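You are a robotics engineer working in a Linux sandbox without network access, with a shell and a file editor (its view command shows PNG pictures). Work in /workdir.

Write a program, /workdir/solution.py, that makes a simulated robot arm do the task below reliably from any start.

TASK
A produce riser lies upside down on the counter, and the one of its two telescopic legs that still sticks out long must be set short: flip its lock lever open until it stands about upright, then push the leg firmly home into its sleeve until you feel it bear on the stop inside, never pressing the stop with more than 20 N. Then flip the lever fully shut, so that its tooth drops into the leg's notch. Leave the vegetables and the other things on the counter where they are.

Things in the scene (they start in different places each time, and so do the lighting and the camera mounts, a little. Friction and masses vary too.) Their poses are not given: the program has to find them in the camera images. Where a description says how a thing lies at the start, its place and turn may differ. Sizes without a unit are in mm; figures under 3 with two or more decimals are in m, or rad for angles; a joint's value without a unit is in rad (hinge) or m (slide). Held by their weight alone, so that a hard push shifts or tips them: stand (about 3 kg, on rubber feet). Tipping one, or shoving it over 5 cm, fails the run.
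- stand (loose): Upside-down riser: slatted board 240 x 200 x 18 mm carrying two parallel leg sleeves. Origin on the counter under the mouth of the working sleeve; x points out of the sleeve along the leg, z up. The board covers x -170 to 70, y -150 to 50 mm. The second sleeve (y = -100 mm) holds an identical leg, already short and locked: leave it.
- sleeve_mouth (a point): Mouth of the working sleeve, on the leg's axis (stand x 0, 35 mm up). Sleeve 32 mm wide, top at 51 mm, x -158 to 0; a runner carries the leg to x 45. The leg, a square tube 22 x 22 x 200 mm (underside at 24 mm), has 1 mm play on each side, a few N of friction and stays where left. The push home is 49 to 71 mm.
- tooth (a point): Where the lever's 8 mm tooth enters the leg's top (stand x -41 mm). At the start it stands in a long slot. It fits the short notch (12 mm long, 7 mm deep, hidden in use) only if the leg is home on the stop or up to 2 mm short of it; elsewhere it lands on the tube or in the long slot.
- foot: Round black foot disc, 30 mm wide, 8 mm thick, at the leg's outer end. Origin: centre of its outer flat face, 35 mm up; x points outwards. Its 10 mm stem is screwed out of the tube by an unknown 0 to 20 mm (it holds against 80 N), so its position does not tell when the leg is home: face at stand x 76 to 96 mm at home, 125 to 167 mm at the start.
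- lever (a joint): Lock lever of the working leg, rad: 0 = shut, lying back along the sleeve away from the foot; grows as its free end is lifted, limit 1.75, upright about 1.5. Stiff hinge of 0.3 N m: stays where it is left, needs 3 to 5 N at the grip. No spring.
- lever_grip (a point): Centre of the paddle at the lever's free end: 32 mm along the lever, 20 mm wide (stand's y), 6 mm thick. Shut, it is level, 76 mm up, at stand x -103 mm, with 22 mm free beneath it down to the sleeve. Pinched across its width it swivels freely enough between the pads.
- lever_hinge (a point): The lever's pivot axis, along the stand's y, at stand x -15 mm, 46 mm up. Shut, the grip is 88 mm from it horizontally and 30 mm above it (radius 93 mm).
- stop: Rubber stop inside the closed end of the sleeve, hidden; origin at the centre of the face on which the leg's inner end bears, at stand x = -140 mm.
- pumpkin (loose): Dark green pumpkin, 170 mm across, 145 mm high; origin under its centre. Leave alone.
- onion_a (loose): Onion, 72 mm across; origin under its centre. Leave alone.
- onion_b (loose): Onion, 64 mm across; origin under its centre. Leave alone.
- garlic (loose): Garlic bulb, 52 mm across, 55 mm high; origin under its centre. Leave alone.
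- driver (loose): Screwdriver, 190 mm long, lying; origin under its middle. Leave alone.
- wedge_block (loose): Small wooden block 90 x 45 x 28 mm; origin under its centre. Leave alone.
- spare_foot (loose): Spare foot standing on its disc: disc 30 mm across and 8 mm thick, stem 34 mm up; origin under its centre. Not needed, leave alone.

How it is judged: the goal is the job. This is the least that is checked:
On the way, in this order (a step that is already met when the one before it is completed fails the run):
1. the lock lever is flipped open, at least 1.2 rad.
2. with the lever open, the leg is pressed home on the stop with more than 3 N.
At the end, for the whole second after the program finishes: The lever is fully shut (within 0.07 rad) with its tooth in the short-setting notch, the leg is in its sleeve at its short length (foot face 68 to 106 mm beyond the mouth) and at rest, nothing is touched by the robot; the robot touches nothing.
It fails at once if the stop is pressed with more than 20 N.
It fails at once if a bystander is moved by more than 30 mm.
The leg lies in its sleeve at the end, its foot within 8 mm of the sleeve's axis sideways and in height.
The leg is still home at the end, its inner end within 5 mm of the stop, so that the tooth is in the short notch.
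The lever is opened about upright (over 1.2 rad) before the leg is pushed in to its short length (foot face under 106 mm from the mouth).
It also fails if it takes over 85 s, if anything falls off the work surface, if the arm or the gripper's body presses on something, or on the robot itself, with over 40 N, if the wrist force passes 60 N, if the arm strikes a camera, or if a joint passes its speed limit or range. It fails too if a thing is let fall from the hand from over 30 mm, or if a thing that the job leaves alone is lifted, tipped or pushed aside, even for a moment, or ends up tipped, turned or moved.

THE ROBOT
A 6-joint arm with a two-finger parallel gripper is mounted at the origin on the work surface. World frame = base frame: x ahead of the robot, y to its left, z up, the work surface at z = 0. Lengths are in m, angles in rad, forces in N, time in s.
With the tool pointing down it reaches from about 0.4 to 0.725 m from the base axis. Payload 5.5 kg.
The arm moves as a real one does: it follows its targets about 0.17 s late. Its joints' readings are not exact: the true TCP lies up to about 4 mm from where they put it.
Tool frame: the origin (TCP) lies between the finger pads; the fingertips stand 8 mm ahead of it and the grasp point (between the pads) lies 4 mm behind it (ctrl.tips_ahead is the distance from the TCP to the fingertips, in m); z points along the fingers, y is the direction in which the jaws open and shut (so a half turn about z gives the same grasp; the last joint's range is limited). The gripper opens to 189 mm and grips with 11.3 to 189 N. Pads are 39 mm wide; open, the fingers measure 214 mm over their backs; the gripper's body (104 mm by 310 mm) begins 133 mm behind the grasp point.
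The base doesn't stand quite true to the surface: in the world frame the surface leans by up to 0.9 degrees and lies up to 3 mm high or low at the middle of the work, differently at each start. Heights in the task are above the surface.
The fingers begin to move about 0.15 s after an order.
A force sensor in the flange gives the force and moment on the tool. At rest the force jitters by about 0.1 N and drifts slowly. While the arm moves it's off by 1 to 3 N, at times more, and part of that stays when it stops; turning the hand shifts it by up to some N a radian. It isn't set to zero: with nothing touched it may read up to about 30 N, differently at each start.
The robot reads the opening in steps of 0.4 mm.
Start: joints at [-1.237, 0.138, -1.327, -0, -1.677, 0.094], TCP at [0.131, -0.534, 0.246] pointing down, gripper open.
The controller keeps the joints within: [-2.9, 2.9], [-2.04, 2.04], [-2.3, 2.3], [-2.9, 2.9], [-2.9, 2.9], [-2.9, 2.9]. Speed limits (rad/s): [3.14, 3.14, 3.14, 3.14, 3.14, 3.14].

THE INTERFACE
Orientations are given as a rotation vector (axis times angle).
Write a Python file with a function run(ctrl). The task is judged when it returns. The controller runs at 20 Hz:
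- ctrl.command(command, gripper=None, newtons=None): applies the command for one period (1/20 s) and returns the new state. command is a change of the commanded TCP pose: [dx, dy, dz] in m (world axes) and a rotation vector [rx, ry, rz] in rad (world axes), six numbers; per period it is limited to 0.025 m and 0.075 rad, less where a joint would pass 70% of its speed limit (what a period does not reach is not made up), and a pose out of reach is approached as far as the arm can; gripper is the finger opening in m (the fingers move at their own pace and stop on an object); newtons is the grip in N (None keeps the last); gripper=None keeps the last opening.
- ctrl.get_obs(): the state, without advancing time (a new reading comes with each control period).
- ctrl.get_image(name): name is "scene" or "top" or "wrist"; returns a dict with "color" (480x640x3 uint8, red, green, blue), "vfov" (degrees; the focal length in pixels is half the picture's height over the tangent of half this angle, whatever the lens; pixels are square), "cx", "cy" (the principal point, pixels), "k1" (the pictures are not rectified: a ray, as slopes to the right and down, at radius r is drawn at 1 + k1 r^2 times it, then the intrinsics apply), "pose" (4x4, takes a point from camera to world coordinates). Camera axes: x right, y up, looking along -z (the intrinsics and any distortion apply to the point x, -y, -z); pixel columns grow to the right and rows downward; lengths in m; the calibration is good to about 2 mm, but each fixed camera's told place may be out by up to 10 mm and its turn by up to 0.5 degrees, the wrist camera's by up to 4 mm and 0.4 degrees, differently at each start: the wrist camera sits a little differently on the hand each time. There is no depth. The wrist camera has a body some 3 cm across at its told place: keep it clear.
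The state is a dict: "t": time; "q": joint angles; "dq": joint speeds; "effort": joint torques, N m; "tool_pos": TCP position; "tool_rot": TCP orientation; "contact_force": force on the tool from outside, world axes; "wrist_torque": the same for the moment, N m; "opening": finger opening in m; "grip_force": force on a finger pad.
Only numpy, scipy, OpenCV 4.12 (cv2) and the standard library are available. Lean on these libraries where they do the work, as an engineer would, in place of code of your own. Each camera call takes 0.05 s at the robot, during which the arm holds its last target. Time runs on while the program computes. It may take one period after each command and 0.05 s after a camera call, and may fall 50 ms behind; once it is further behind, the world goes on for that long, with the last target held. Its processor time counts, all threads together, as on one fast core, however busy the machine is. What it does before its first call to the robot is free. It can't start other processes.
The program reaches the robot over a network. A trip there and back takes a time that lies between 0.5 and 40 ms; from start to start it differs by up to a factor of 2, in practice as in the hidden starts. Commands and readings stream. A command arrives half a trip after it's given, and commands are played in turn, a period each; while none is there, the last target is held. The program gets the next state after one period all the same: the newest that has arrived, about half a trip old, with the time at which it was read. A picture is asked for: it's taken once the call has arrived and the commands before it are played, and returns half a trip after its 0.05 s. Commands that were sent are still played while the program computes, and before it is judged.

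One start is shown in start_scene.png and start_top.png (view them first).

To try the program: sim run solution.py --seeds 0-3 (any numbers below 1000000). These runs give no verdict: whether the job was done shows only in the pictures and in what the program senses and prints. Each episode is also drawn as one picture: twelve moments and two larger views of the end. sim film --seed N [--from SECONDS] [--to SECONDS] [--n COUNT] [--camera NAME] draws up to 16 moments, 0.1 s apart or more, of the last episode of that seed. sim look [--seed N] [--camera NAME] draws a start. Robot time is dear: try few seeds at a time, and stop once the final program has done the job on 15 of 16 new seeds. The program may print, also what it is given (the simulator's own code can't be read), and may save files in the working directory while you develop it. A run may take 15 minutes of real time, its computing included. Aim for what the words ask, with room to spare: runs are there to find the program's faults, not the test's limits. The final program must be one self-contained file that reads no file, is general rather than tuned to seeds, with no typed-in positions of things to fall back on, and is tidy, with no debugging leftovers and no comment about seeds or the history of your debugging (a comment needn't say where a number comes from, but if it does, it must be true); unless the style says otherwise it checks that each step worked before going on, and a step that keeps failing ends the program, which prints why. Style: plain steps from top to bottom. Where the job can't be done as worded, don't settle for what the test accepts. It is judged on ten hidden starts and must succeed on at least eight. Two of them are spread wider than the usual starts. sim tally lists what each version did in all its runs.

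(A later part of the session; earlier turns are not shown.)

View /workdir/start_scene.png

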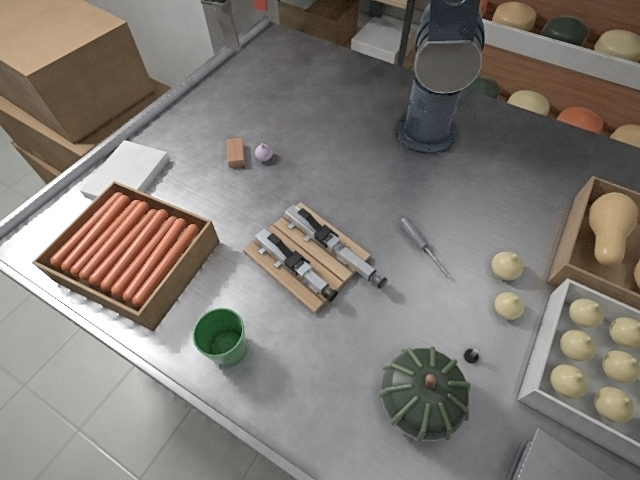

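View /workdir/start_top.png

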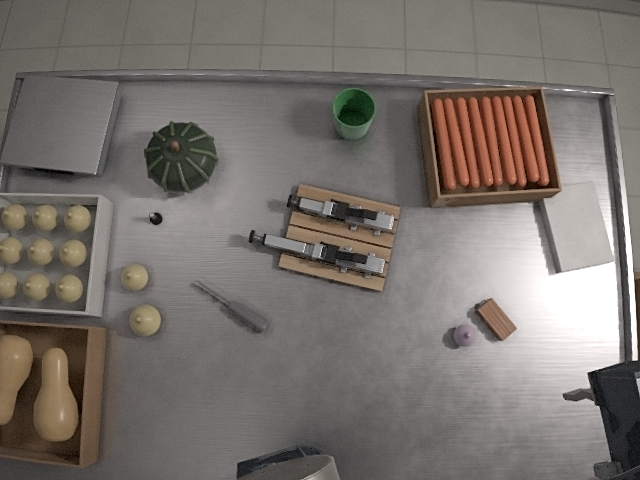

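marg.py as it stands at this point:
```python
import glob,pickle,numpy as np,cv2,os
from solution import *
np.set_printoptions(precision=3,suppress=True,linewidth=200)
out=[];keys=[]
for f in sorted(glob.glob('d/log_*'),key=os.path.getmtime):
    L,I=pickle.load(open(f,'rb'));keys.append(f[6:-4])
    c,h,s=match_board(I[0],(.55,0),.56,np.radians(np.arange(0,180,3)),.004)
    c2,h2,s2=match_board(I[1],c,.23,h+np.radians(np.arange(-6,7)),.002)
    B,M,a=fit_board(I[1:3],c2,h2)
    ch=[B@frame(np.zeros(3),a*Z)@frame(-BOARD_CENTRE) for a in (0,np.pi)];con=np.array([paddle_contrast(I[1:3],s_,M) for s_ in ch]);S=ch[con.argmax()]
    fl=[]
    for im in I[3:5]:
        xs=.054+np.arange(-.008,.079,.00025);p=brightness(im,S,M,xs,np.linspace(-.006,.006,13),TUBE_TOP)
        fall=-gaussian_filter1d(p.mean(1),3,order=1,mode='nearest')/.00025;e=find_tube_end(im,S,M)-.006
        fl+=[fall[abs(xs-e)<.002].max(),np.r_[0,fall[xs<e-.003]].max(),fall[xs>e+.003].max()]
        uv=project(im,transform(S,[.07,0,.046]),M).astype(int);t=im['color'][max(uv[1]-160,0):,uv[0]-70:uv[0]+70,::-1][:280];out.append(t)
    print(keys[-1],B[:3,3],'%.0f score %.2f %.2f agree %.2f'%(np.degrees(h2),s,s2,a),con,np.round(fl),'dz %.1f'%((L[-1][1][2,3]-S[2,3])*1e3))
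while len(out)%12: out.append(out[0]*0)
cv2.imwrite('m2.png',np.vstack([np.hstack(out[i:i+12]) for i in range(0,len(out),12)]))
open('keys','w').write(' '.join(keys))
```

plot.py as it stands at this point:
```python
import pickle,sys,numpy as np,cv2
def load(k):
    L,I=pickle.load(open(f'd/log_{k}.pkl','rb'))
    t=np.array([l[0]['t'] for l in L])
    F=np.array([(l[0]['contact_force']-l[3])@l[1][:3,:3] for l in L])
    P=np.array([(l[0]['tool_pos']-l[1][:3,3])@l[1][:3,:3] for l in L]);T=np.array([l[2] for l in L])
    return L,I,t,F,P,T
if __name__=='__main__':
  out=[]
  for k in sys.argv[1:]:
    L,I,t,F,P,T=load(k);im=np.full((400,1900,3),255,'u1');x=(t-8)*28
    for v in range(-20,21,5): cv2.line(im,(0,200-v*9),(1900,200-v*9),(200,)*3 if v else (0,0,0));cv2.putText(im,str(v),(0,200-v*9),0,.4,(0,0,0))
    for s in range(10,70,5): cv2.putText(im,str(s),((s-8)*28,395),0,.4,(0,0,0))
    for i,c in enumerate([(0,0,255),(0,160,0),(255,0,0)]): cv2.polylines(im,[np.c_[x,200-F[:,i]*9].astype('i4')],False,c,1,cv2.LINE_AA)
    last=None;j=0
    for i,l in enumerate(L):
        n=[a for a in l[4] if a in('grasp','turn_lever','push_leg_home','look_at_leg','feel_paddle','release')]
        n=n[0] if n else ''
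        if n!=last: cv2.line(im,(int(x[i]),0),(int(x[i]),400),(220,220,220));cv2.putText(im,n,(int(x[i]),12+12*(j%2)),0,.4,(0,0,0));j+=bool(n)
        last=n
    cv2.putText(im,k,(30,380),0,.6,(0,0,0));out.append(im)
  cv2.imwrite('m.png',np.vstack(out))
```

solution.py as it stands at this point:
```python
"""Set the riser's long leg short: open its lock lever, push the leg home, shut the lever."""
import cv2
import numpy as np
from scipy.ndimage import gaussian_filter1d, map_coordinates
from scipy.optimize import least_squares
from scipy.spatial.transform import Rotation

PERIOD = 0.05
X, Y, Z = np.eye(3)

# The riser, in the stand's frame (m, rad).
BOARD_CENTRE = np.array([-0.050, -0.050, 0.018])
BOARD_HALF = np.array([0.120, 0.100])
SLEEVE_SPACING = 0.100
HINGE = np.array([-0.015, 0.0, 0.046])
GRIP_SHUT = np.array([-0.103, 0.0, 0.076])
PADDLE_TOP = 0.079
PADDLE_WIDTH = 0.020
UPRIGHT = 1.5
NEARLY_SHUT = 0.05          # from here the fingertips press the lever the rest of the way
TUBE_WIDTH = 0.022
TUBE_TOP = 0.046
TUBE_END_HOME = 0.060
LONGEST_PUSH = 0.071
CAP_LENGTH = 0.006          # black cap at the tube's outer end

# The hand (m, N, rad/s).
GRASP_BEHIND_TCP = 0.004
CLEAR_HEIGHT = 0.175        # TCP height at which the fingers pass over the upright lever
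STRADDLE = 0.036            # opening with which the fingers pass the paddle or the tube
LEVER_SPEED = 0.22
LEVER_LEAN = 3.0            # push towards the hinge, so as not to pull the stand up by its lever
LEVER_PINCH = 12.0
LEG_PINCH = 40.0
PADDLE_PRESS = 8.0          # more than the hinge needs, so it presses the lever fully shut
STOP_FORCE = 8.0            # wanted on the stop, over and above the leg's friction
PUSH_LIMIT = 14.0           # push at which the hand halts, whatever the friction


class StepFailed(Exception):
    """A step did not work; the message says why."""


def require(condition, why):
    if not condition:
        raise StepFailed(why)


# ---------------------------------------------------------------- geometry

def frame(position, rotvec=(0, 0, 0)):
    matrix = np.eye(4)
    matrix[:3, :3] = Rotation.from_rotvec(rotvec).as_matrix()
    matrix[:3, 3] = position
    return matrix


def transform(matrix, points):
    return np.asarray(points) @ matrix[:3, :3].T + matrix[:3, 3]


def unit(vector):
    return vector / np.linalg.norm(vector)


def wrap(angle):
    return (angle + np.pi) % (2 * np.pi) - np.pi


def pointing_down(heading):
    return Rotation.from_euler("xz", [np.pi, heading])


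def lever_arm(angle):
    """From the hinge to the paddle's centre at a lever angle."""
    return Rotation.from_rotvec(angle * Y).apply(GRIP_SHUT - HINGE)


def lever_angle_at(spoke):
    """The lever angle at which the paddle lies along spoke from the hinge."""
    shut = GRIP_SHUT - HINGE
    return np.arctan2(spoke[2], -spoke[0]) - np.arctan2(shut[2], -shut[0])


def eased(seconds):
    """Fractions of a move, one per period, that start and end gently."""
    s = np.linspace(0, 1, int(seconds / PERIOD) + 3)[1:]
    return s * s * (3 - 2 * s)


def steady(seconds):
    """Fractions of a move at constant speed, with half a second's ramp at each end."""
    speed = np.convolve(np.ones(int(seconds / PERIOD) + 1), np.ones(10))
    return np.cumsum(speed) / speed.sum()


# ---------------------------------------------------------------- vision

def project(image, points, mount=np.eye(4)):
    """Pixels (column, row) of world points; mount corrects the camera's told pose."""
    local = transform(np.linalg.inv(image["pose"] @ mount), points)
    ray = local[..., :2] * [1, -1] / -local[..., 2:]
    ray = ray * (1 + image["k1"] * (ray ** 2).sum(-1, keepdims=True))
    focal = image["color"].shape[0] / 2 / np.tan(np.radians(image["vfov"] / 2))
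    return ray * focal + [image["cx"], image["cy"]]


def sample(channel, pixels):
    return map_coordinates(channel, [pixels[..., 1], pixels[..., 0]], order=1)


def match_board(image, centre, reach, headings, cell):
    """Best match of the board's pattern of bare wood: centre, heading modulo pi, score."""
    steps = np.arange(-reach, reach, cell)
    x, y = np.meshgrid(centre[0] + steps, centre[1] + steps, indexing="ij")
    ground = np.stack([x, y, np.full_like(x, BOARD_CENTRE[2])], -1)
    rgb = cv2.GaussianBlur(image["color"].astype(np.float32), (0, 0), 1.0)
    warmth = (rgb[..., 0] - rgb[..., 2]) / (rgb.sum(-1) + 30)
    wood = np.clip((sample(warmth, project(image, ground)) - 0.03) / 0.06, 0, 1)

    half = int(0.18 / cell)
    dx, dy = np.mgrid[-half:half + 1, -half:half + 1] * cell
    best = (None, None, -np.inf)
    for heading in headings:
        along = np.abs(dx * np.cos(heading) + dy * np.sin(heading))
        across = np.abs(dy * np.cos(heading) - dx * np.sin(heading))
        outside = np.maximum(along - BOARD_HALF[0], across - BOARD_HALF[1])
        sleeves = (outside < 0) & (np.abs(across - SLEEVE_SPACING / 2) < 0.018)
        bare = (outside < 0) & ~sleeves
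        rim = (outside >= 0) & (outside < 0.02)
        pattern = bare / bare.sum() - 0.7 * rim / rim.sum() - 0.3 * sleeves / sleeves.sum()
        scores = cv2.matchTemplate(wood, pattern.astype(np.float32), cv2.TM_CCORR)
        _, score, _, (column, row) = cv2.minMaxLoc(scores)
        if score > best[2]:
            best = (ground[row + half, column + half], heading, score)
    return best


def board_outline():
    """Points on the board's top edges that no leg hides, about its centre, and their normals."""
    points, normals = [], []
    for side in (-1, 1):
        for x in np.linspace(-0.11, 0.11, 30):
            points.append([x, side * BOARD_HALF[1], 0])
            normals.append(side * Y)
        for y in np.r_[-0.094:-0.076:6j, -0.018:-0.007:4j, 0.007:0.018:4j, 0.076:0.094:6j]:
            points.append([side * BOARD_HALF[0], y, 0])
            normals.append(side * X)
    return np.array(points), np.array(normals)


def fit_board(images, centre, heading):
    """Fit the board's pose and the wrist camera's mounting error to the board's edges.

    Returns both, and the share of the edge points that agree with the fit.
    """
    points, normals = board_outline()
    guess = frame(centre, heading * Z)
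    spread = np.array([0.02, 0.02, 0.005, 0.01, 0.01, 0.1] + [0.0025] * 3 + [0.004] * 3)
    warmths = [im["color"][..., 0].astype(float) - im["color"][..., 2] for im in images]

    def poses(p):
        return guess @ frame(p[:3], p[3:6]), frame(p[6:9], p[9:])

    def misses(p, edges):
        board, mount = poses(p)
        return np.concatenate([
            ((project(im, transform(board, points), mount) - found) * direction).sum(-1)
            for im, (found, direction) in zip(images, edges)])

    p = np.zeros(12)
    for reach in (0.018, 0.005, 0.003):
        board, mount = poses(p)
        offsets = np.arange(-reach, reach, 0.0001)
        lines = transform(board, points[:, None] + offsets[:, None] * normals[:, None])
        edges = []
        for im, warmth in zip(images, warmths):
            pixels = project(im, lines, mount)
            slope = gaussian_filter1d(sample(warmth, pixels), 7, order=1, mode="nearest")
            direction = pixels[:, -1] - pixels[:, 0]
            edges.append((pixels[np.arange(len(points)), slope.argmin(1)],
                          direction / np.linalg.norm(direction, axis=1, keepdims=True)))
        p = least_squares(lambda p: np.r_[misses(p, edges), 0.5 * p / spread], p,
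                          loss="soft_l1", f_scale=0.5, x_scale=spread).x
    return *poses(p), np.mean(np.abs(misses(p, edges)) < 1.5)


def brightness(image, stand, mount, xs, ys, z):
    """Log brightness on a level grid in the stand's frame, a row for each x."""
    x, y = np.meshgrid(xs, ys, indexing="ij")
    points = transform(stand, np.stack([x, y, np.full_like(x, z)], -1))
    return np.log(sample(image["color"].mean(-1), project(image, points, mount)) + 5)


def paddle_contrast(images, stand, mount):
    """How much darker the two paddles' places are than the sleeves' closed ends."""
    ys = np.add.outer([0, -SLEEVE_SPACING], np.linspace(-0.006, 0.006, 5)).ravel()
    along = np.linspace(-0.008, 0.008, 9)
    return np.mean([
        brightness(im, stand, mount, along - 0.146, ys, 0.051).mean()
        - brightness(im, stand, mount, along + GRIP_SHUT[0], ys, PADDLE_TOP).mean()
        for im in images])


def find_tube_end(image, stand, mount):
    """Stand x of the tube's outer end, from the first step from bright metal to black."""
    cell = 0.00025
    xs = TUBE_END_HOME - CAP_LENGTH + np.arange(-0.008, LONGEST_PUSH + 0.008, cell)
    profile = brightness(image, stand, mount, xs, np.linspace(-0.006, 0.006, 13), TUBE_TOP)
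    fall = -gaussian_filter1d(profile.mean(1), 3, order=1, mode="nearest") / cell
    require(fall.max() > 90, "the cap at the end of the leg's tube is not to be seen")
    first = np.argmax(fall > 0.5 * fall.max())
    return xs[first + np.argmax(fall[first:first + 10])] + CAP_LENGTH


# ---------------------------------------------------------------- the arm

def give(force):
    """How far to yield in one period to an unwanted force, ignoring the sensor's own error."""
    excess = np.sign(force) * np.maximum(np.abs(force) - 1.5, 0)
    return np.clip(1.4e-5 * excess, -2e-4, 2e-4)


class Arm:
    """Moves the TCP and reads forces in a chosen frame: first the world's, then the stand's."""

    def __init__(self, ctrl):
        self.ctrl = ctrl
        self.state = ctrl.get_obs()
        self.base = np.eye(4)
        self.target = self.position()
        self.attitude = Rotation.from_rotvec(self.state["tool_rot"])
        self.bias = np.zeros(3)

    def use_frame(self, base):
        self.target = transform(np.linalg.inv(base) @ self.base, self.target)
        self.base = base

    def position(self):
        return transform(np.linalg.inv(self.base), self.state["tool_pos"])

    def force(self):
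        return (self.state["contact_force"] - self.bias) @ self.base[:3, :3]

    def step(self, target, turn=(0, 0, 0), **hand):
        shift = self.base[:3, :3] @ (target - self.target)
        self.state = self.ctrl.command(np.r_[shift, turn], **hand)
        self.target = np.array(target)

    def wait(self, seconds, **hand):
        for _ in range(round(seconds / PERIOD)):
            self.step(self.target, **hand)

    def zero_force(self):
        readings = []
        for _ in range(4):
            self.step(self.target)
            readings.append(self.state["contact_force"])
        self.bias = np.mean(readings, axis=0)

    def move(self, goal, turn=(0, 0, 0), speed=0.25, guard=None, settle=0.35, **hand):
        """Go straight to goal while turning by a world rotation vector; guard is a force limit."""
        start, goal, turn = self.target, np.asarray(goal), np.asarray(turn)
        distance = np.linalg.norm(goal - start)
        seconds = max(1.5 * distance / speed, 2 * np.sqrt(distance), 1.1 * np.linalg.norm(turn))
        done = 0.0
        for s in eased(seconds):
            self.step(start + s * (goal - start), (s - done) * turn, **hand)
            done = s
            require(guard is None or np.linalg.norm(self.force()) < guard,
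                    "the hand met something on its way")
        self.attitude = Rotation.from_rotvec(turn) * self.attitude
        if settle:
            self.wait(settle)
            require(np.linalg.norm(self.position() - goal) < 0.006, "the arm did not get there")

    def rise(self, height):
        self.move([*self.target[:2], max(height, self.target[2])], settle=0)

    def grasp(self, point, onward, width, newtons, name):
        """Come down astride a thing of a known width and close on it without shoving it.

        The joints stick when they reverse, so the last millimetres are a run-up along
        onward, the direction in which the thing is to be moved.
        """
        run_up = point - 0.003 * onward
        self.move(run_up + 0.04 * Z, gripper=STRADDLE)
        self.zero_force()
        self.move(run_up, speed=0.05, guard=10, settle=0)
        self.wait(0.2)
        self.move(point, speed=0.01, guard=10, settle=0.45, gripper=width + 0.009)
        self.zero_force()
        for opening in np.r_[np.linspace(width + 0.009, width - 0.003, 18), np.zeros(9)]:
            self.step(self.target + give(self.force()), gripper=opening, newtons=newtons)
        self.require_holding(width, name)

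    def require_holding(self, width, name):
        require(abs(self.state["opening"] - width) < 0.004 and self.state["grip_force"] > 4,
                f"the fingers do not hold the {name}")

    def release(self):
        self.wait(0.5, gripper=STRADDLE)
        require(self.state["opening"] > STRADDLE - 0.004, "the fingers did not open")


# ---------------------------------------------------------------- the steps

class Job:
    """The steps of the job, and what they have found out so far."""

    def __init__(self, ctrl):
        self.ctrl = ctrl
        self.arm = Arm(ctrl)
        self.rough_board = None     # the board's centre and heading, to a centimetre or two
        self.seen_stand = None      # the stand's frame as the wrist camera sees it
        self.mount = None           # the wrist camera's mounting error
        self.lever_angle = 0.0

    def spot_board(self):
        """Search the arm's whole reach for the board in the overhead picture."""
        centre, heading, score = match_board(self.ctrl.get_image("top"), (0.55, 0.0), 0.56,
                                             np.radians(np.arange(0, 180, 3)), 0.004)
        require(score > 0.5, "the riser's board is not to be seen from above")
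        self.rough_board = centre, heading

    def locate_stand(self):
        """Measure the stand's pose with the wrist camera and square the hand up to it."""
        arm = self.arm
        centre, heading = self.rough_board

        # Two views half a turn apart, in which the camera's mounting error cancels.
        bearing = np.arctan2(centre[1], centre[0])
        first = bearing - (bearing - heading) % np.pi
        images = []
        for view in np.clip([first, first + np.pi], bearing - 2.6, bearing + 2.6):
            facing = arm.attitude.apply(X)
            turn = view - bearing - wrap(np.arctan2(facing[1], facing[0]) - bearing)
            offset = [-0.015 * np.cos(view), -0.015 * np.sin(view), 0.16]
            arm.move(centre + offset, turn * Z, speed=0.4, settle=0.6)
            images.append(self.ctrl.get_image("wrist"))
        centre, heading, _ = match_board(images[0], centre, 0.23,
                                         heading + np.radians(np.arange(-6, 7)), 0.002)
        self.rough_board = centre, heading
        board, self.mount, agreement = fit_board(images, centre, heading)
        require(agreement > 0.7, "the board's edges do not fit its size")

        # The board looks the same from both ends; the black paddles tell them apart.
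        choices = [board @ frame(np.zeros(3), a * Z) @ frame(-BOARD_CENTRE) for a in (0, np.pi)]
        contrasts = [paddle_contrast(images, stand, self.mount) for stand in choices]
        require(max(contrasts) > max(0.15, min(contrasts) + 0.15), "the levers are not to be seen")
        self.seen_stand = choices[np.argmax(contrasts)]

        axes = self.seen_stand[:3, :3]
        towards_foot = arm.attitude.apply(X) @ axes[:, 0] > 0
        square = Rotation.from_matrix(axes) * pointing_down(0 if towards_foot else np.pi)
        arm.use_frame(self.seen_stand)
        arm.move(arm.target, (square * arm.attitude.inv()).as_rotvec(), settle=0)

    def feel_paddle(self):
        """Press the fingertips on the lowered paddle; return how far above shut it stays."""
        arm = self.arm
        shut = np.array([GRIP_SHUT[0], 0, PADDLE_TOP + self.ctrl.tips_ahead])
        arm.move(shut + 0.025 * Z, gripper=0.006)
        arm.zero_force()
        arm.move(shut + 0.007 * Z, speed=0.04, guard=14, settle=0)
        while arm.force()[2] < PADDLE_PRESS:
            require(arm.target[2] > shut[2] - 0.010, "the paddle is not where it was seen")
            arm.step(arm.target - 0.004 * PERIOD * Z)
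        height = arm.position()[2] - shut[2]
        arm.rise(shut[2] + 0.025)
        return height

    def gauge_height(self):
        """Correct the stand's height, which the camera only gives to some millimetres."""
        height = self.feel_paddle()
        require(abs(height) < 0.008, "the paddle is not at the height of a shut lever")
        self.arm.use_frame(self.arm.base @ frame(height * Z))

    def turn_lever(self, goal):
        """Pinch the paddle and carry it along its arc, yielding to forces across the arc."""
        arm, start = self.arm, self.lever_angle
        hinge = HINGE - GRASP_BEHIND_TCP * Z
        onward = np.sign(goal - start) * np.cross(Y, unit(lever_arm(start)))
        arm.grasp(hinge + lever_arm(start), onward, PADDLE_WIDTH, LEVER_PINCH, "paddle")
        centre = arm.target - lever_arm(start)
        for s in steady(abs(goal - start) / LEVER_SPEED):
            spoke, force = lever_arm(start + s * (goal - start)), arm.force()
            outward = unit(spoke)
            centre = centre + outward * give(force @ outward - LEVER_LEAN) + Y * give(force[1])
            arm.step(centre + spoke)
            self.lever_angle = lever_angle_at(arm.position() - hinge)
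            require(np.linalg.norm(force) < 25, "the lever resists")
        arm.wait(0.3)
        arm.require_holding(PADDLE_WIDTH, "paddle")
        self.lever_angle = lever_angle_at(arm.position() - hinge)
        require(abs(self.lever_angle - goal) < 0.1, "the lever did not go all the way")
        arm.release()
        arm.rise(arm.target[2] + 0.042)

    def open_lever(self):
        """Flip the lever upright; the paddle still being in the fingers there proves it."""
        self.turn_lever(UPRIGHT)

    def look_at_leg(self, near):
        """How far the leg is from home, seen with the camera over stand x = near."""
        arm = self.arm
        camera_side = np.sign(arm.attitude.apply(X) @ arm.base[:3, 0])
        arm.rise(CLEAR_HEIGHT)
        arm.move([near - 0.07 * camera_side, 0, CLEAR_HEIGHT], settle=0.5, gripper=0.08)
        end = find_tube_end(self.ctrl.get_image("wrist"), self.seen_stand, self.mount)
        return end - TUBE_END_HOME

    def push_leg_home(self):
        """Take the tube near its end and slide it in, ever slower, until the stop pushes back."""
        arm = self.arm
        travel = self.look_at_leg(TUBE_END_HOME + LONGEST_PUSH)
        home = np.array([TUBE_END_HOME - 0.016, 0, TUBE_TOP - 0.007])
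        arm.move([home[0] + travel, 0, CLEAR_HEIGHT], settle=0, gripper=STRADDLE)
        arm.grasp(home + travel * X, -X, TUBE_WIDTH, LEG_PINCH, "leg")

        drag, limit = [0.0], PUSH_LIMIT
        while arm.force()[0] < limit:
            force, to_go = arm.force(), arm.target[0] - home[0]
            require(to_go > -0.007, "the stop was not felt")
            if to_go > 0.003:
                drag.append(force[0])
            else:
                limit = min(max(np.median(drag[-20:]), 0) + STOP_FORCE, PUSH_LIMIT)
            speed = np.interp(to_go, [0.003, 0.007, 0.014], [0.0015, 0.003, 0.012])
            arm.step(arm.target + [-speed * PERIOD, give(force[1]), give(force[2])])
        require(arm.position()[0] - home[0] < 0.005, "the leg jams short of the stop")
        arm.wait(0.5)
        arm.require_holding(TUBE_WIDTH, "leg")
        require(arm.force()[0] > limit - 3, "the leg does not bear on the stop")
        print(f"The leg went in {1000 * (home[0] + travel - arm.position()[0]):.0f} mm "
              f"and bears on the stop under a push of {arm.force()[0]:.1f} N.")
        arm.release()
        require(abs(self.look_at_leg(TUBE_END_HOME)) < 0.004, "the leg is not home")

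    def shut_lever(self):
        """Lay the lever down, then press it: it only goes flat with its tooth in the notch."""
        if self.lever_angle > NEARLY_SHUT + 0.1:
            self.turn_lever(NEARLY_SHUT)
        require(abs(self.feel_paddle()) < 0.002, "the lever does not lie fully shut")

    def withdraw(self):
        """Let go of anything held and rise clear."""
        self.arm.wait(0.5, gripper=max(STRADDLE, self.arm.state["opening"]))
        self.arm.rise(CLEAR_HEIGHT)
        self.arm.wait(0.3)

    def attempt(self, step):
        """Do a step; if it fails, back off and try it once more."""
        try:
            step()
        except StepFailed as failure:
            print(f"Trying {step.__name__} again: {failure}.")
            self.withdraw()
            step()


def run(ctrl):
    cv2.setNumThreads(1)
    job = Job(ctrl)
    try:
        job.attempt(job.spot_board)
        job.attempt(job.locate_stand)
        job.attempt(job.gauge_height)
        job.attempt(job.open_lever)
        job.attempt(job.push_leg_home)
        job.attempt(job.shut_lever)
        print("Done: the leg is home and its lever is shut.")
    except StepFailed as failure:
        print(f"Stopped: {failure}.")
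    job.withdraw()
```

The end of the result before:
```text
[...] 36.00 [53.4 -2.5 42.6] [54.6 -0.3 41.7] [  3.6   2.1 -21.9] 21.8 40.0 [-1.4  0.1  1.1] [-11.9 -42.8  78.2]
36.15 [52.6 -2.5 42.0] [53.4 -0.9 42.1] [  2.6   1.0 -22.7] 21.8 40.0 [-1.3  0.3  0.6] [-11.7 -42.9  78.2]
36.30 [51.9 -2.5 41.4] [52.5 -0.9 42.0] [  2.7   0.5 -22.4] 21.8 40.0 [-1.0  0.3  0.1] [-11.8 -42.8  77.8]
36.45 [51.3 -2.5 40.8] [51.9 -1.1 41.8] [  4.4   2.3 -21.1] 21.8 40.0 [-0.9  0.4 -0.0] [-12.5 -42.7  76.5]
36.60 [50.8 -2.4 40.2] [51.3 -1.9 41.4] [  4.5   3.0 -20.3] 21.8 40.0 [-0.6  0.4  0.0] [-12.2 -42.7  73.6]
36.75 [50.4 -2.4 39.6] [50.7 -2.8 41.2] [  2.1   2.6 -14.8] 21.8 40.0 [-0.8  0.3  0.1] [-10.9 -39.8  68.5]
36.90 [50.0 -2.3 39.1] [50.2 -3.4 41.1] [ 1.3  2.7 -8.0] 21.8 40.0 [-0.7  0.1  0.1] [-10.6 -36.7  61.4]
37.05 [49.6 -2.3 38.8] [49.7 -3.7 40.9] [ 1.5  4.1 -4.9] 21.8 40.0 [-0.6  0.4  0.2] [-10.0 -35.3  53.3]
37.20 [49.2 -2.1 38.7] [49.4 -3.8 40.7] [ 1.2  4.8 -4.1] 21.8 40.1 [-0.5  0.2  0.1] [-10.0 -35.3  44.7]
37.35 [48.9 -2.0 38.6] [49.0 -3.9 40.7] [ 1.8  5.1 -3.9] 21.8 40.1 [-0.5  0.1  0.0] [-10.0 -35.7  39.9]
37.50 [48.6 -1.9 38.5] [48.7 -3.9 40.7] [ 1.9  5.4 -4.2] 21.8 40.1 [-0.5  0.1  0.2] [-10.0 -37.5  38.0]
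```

```bash
cd /workdir; cat > shift.py <<'E'
import glob,pickle,numpy as np,os
from solution import *
np.set_printoptions(precision=1,suppress=True,linewidth=200)
for f in sorted(glob.glob('d/log_*'),key=os.path.getmtime):
    L,I=pickle.load(open(f,'rb'))
    c,h,s=match_board(I[0],(.55,0),.56,np.radians(np.arange(0,180,3)),.004)
    c2,h2,s2=match_board(I[1],c,.23,h+np.radians(np.arange(-6,7)),.002)
    B,M,a=fit_board(I[1:3],c2,h2)
    ch=[B@frame(np.zeros(3),a*Z) for a in (0,np.pi)];B=ch[np.argmax([paddle_contrast(I[1:3],s_@frame(-BOARD_CENTRE),M) for s_ in ch])]
    P,N=board_outline();o=np.arange(-.008,.008,.0001);S=B@frame(-BOARD_CENTRE)
    for im in I[3:]:
        px=project(im,transform(B,P[:,None]+o[:,None]*N[:,None]),M);w=im['color'][...,0].astype(float)-im['color'][...,2]
        d=o[gaussian_filter1d(sample(w,px),7,order=1,mode='nearest').argmin(1)]*1e3;ok=(px[:,80,1]<265)|((abs(px[:,80,0]-335)>135)&(px[:,80,1]<330))
        m=lambda k:np.median(d[k&ok]) if (k&ok).any() else np.nan
        print(f[6:-4],'dx %.1f  dy %.1f %.1f'%(m(N[:,0]>0),m(N[:,1]>0),-m(N[:,1]<0)),'ends %.1f %.1f'%(find_tube_end(im,S,M)*1e3,find_tube_end(im,S@frame(-.1*Y),M)*1e3))
E
python3 shift.py
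```

```text
277910 dx 2.3  dy -0.7 -1.0 ends 128.3 60.0
277910 dx -4.7  dy -2.1 -2.6 ends 54.8 55.2
277910 dx -1.9  dy -1.4 -1.8 ends 55.2 55.5
277910 dx -4.7  dy -2.3 -2.6 ends 54.8 55.2
262591 dx 2.3  dy -1.7 -1.5 ends 116.5 61.0
262591 dx -3.7  dy -3.8 -3.8 ends 56.5 56.2
```

```bash
cd /workdir; cp solution.py v2.py; python3 - <<'E'
s=open('solution.py').read()
def rep(a,b):
    global s
    assert s.count(a)==1,a
    s=s.replace(a,b)
rep("LEVER_LEAN = 3.0            # push towards the hinge, so as not to pull the stand up by its lever\n","")
rep("LEG_PINCH = 40.0\n","LEG_PINCH = 30.0\nSTRAIN_LIMIT = 7.0          # up or down on the leg; beyond it the fingers take a fresh hold\n")
rep('''        centre = arm.target - lever_arm(start)
        for s in steady(abs(goal - start) / LEVER_SPEED):
            spoke, force = lever_arm(start + s * (goal - start)), arm.force()
            outward = unit(spoke)
            centre = centre + outward * give(force @ outward - LEVER_LEAN) + Y * give(force[1])
            arm.step(centre + spoke)
''','''        for s in steady(abs(goal - start) / LEVER_SPEED):
            arm.step(hinge + lever_arm(start + s * (goal - start)))
''')
rep("np.linalg.norm(force) < 25","np.linalg.norm(arm.force()) < 28")
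rep(", yielding to forces across the arc.",".")
rep('''        for opening in np.r_[np.linspace(width + 0.009, width - 0.003, 18), np.zeros(9)]:
            self.step(self.target + give(self.force()), gripper=opening, newtons=newtons)
        self.require_holding(width, name)
''','''        for opening in np.linspace(width + 0.009, width - 0.003, 12):
            self.step(self.target, gripper=opening, newtons=newtons)
        self.wait(0.3, gripper=0.0)
        self.require_holding(width, name)

    def regrasp(self, width, name):
        """Loosen the fingers for a moment, to let off the strain between the hand and a thing."""
        self.wait(0.1)
        self.wait(0.4, gripper=width + 0.003)
        self.wait(0.35, gripper=0.0)
        self.require_holding(width, name)
''')
a=s.index('def give(');b=s.index('class Arm');s=s[:a]+s[b:]
rep('''    def look_at_leg(self, near):
        """How far the leg is from home, seen with the camera over stand x = near."""
''','''    def look_at_legs(self):
        """Stand x of the tube ends of the working leg and of its twin, which marks home."""
''')
rep('''[near - 0.07 * camera_side, 0, CLEAR_HEIGHT], settle=0.5, gripper=0.08)
        end = find_tube_end(self.ctrl.get_image("wrist"), self.seen_stand, self.mount)
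        return end - TUBE_END_HOME
''','''[0.095 - 0.07 * camera_side, 0, CLEAR_HEIGHT], settle=0.5, gripper=STRADDLE)
        image = self.ctrl.get_image("wrist")
        end, twin_end = (find_tube_end(image, self.seen_stand @ frame(y * Y), self.mount)
                         for y in (0, -SLEEVE_SPACING))
        require(abs(twin_end - TUBE_END_HOME) < 0.008, "the short leg is not where it should be")
        return end, twin_end
''')
rep("np.arange(-0.008, LONGEST_PUSH + 0.008, cell)","np.arange(-0.012, LONGEST_PUSH + 0.008, cell)")
rep('''        travel = self.look_at_leg(TUBE_END_HOME + LONGEST_PUSH)
        home = np.array([TUBE_END_HOME - 0.016, 0, TUBE_TOP - 0.007])
        arm.move([home[0] + travel, 0, CLEAR_HEIGHT], settle=0, gripper=STRADDLE)
        arm.grasp(home + travel * X, -X, TUBE_WIDTH, LEG_PINCH, "leg")
''','''        start, home = np.array(self.look_at_legs()) - 0.016
        arm.move([start, 0, CLEAR_HEIGHT], settle=0)
        arm.grasp(np.array([start, 0, TUBE_TOP - 0.007]), -X, TUBE_WIDTH, LEG_PINCH, "leg")
''')
rep('''            force, to_go = arm.force(), arm.target[0] - home[0]
''','''            to_go = arm.target[0] - home
''')
rep('''                drag.append(force[0])
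''','''                drag.append(arm.force()[0])
''')
rep('''            arm.step(arm.target + [-speed * PERIOD, give(force[1]), give(force[2])])
''','''            if abs(arm.force()[2]) > STRAIN_LIMIT and to_go > 0.002:
                arm.regrasp(TUBE_WIDTH, "leg")
            arm.step(arm.target - speed * PERIOD * X)
''')
rep("arm.position()[0] - home[0] <","arm.position()[0] - home <")
rep("(home[0] + travel - arm","(start - arm")
rep('''        require(abs(self.look_at_leg(TUBE_END_HOME)) < 0.004, "the leg is not home")''','''        end, twin_end = self.look_at_legs()
        require(abs(end - twin_end) < 0.003, "the leg is not as short as its twin")''')
open('solution.py','w').write(s)
E
sed -i "s/'grasp',/'regrasp','grasp',/;s/look_at_leg'/look_at_legs'/" plot.py
cat solution.py wrap.txt > dev.py; rm d/log_*; for s in 103 101 8; do sim run dev.py --seeds $s; done; python3 marg.py; python3 shift.py; python3 plot.py $(cat keys)
```

View /workdir/m.png

```text
seed 103: ran (65.99 s, 0.08 s of it while the program computed)
  peaks (forces smoothed over 0.04 s; joint_speed as a share of its limit): {'wrist_N': 19.72, 'joint_speed': 0.43}
  printed:
    The leg went in 69 mm and bears on the stop under a push of 11.1 N.
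    Done: the leg is home and its lever is shut.
    log 277910
seed 103 drawn, picture: /workdir/pics/film_18_103.png
1 run
seed 101: ran (66.77 s, 0.07 s of it while the program computed)
  peaks (forces smoothed over 0.04 s; joint_speed as a share of its limit): {'wrist_N': 17.62, 'joint_speed': 0.43}
  printed:
    The leg went in 58 mm and bears on the stop under a push of 10.8 N.
    Done: the leg is home and its lever is shut.
    log 262591
seed 101 drawn, picture: /workdir/pics/film_19_101.png
1 run
seed 8: ran (66.12 s, 0.07 s of it while the program computed)
  peaks (forces smoothed over 0.04 s; joint_speed as a share of its limit): {'wrist_N': 21.93, 'joint_speed': 0.43}
  printed:
    The leg went in 69 mm and bears on the stop under a push of 10.3 N.
    Done: the leg is home and its lever is shut.
    log 303393
seed 8 drawn, picture: /workdir/pics/film_20_8.png
1 run
277910 [0.593 0.012 0.015] 106 score 0.68 0.80 agree 1.00 [0.792 0.016] [380.   7.  -0. 370.   3.  98.] dz 2.8
262591 [ 0.608 -0.11   0.017] 94 score 0.75 0.83 agree 1.00 [0.929 0.09 ] [431.  11.  22. 425.   4. 184.] dz 2.2
303393 [0.482 0.094 0.017] 103 score 0.80 0.83 agree 1.00 [1.013 0.016] [513.   9.  -3. 516.   1. 148.] dz 2.2
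277910 dx 1.4  dy -1.2 -1.5 ends 128.3 60.3
277910 dx 1.4  dy -1.2 -1.4 ends 60.3 60.3
262591 dx 1.5  dy -2.9 -2.8 ends 116.8 61.0
262591 dx 1.6  dy -1.5 -1.5 ends 61.0 61.5
303393 dx 1.1  dy 1.3 1.3 ends 129.0 60.8
303393 dx 0.9  dy 1.3 1.4 ends 60.8 60.8
```

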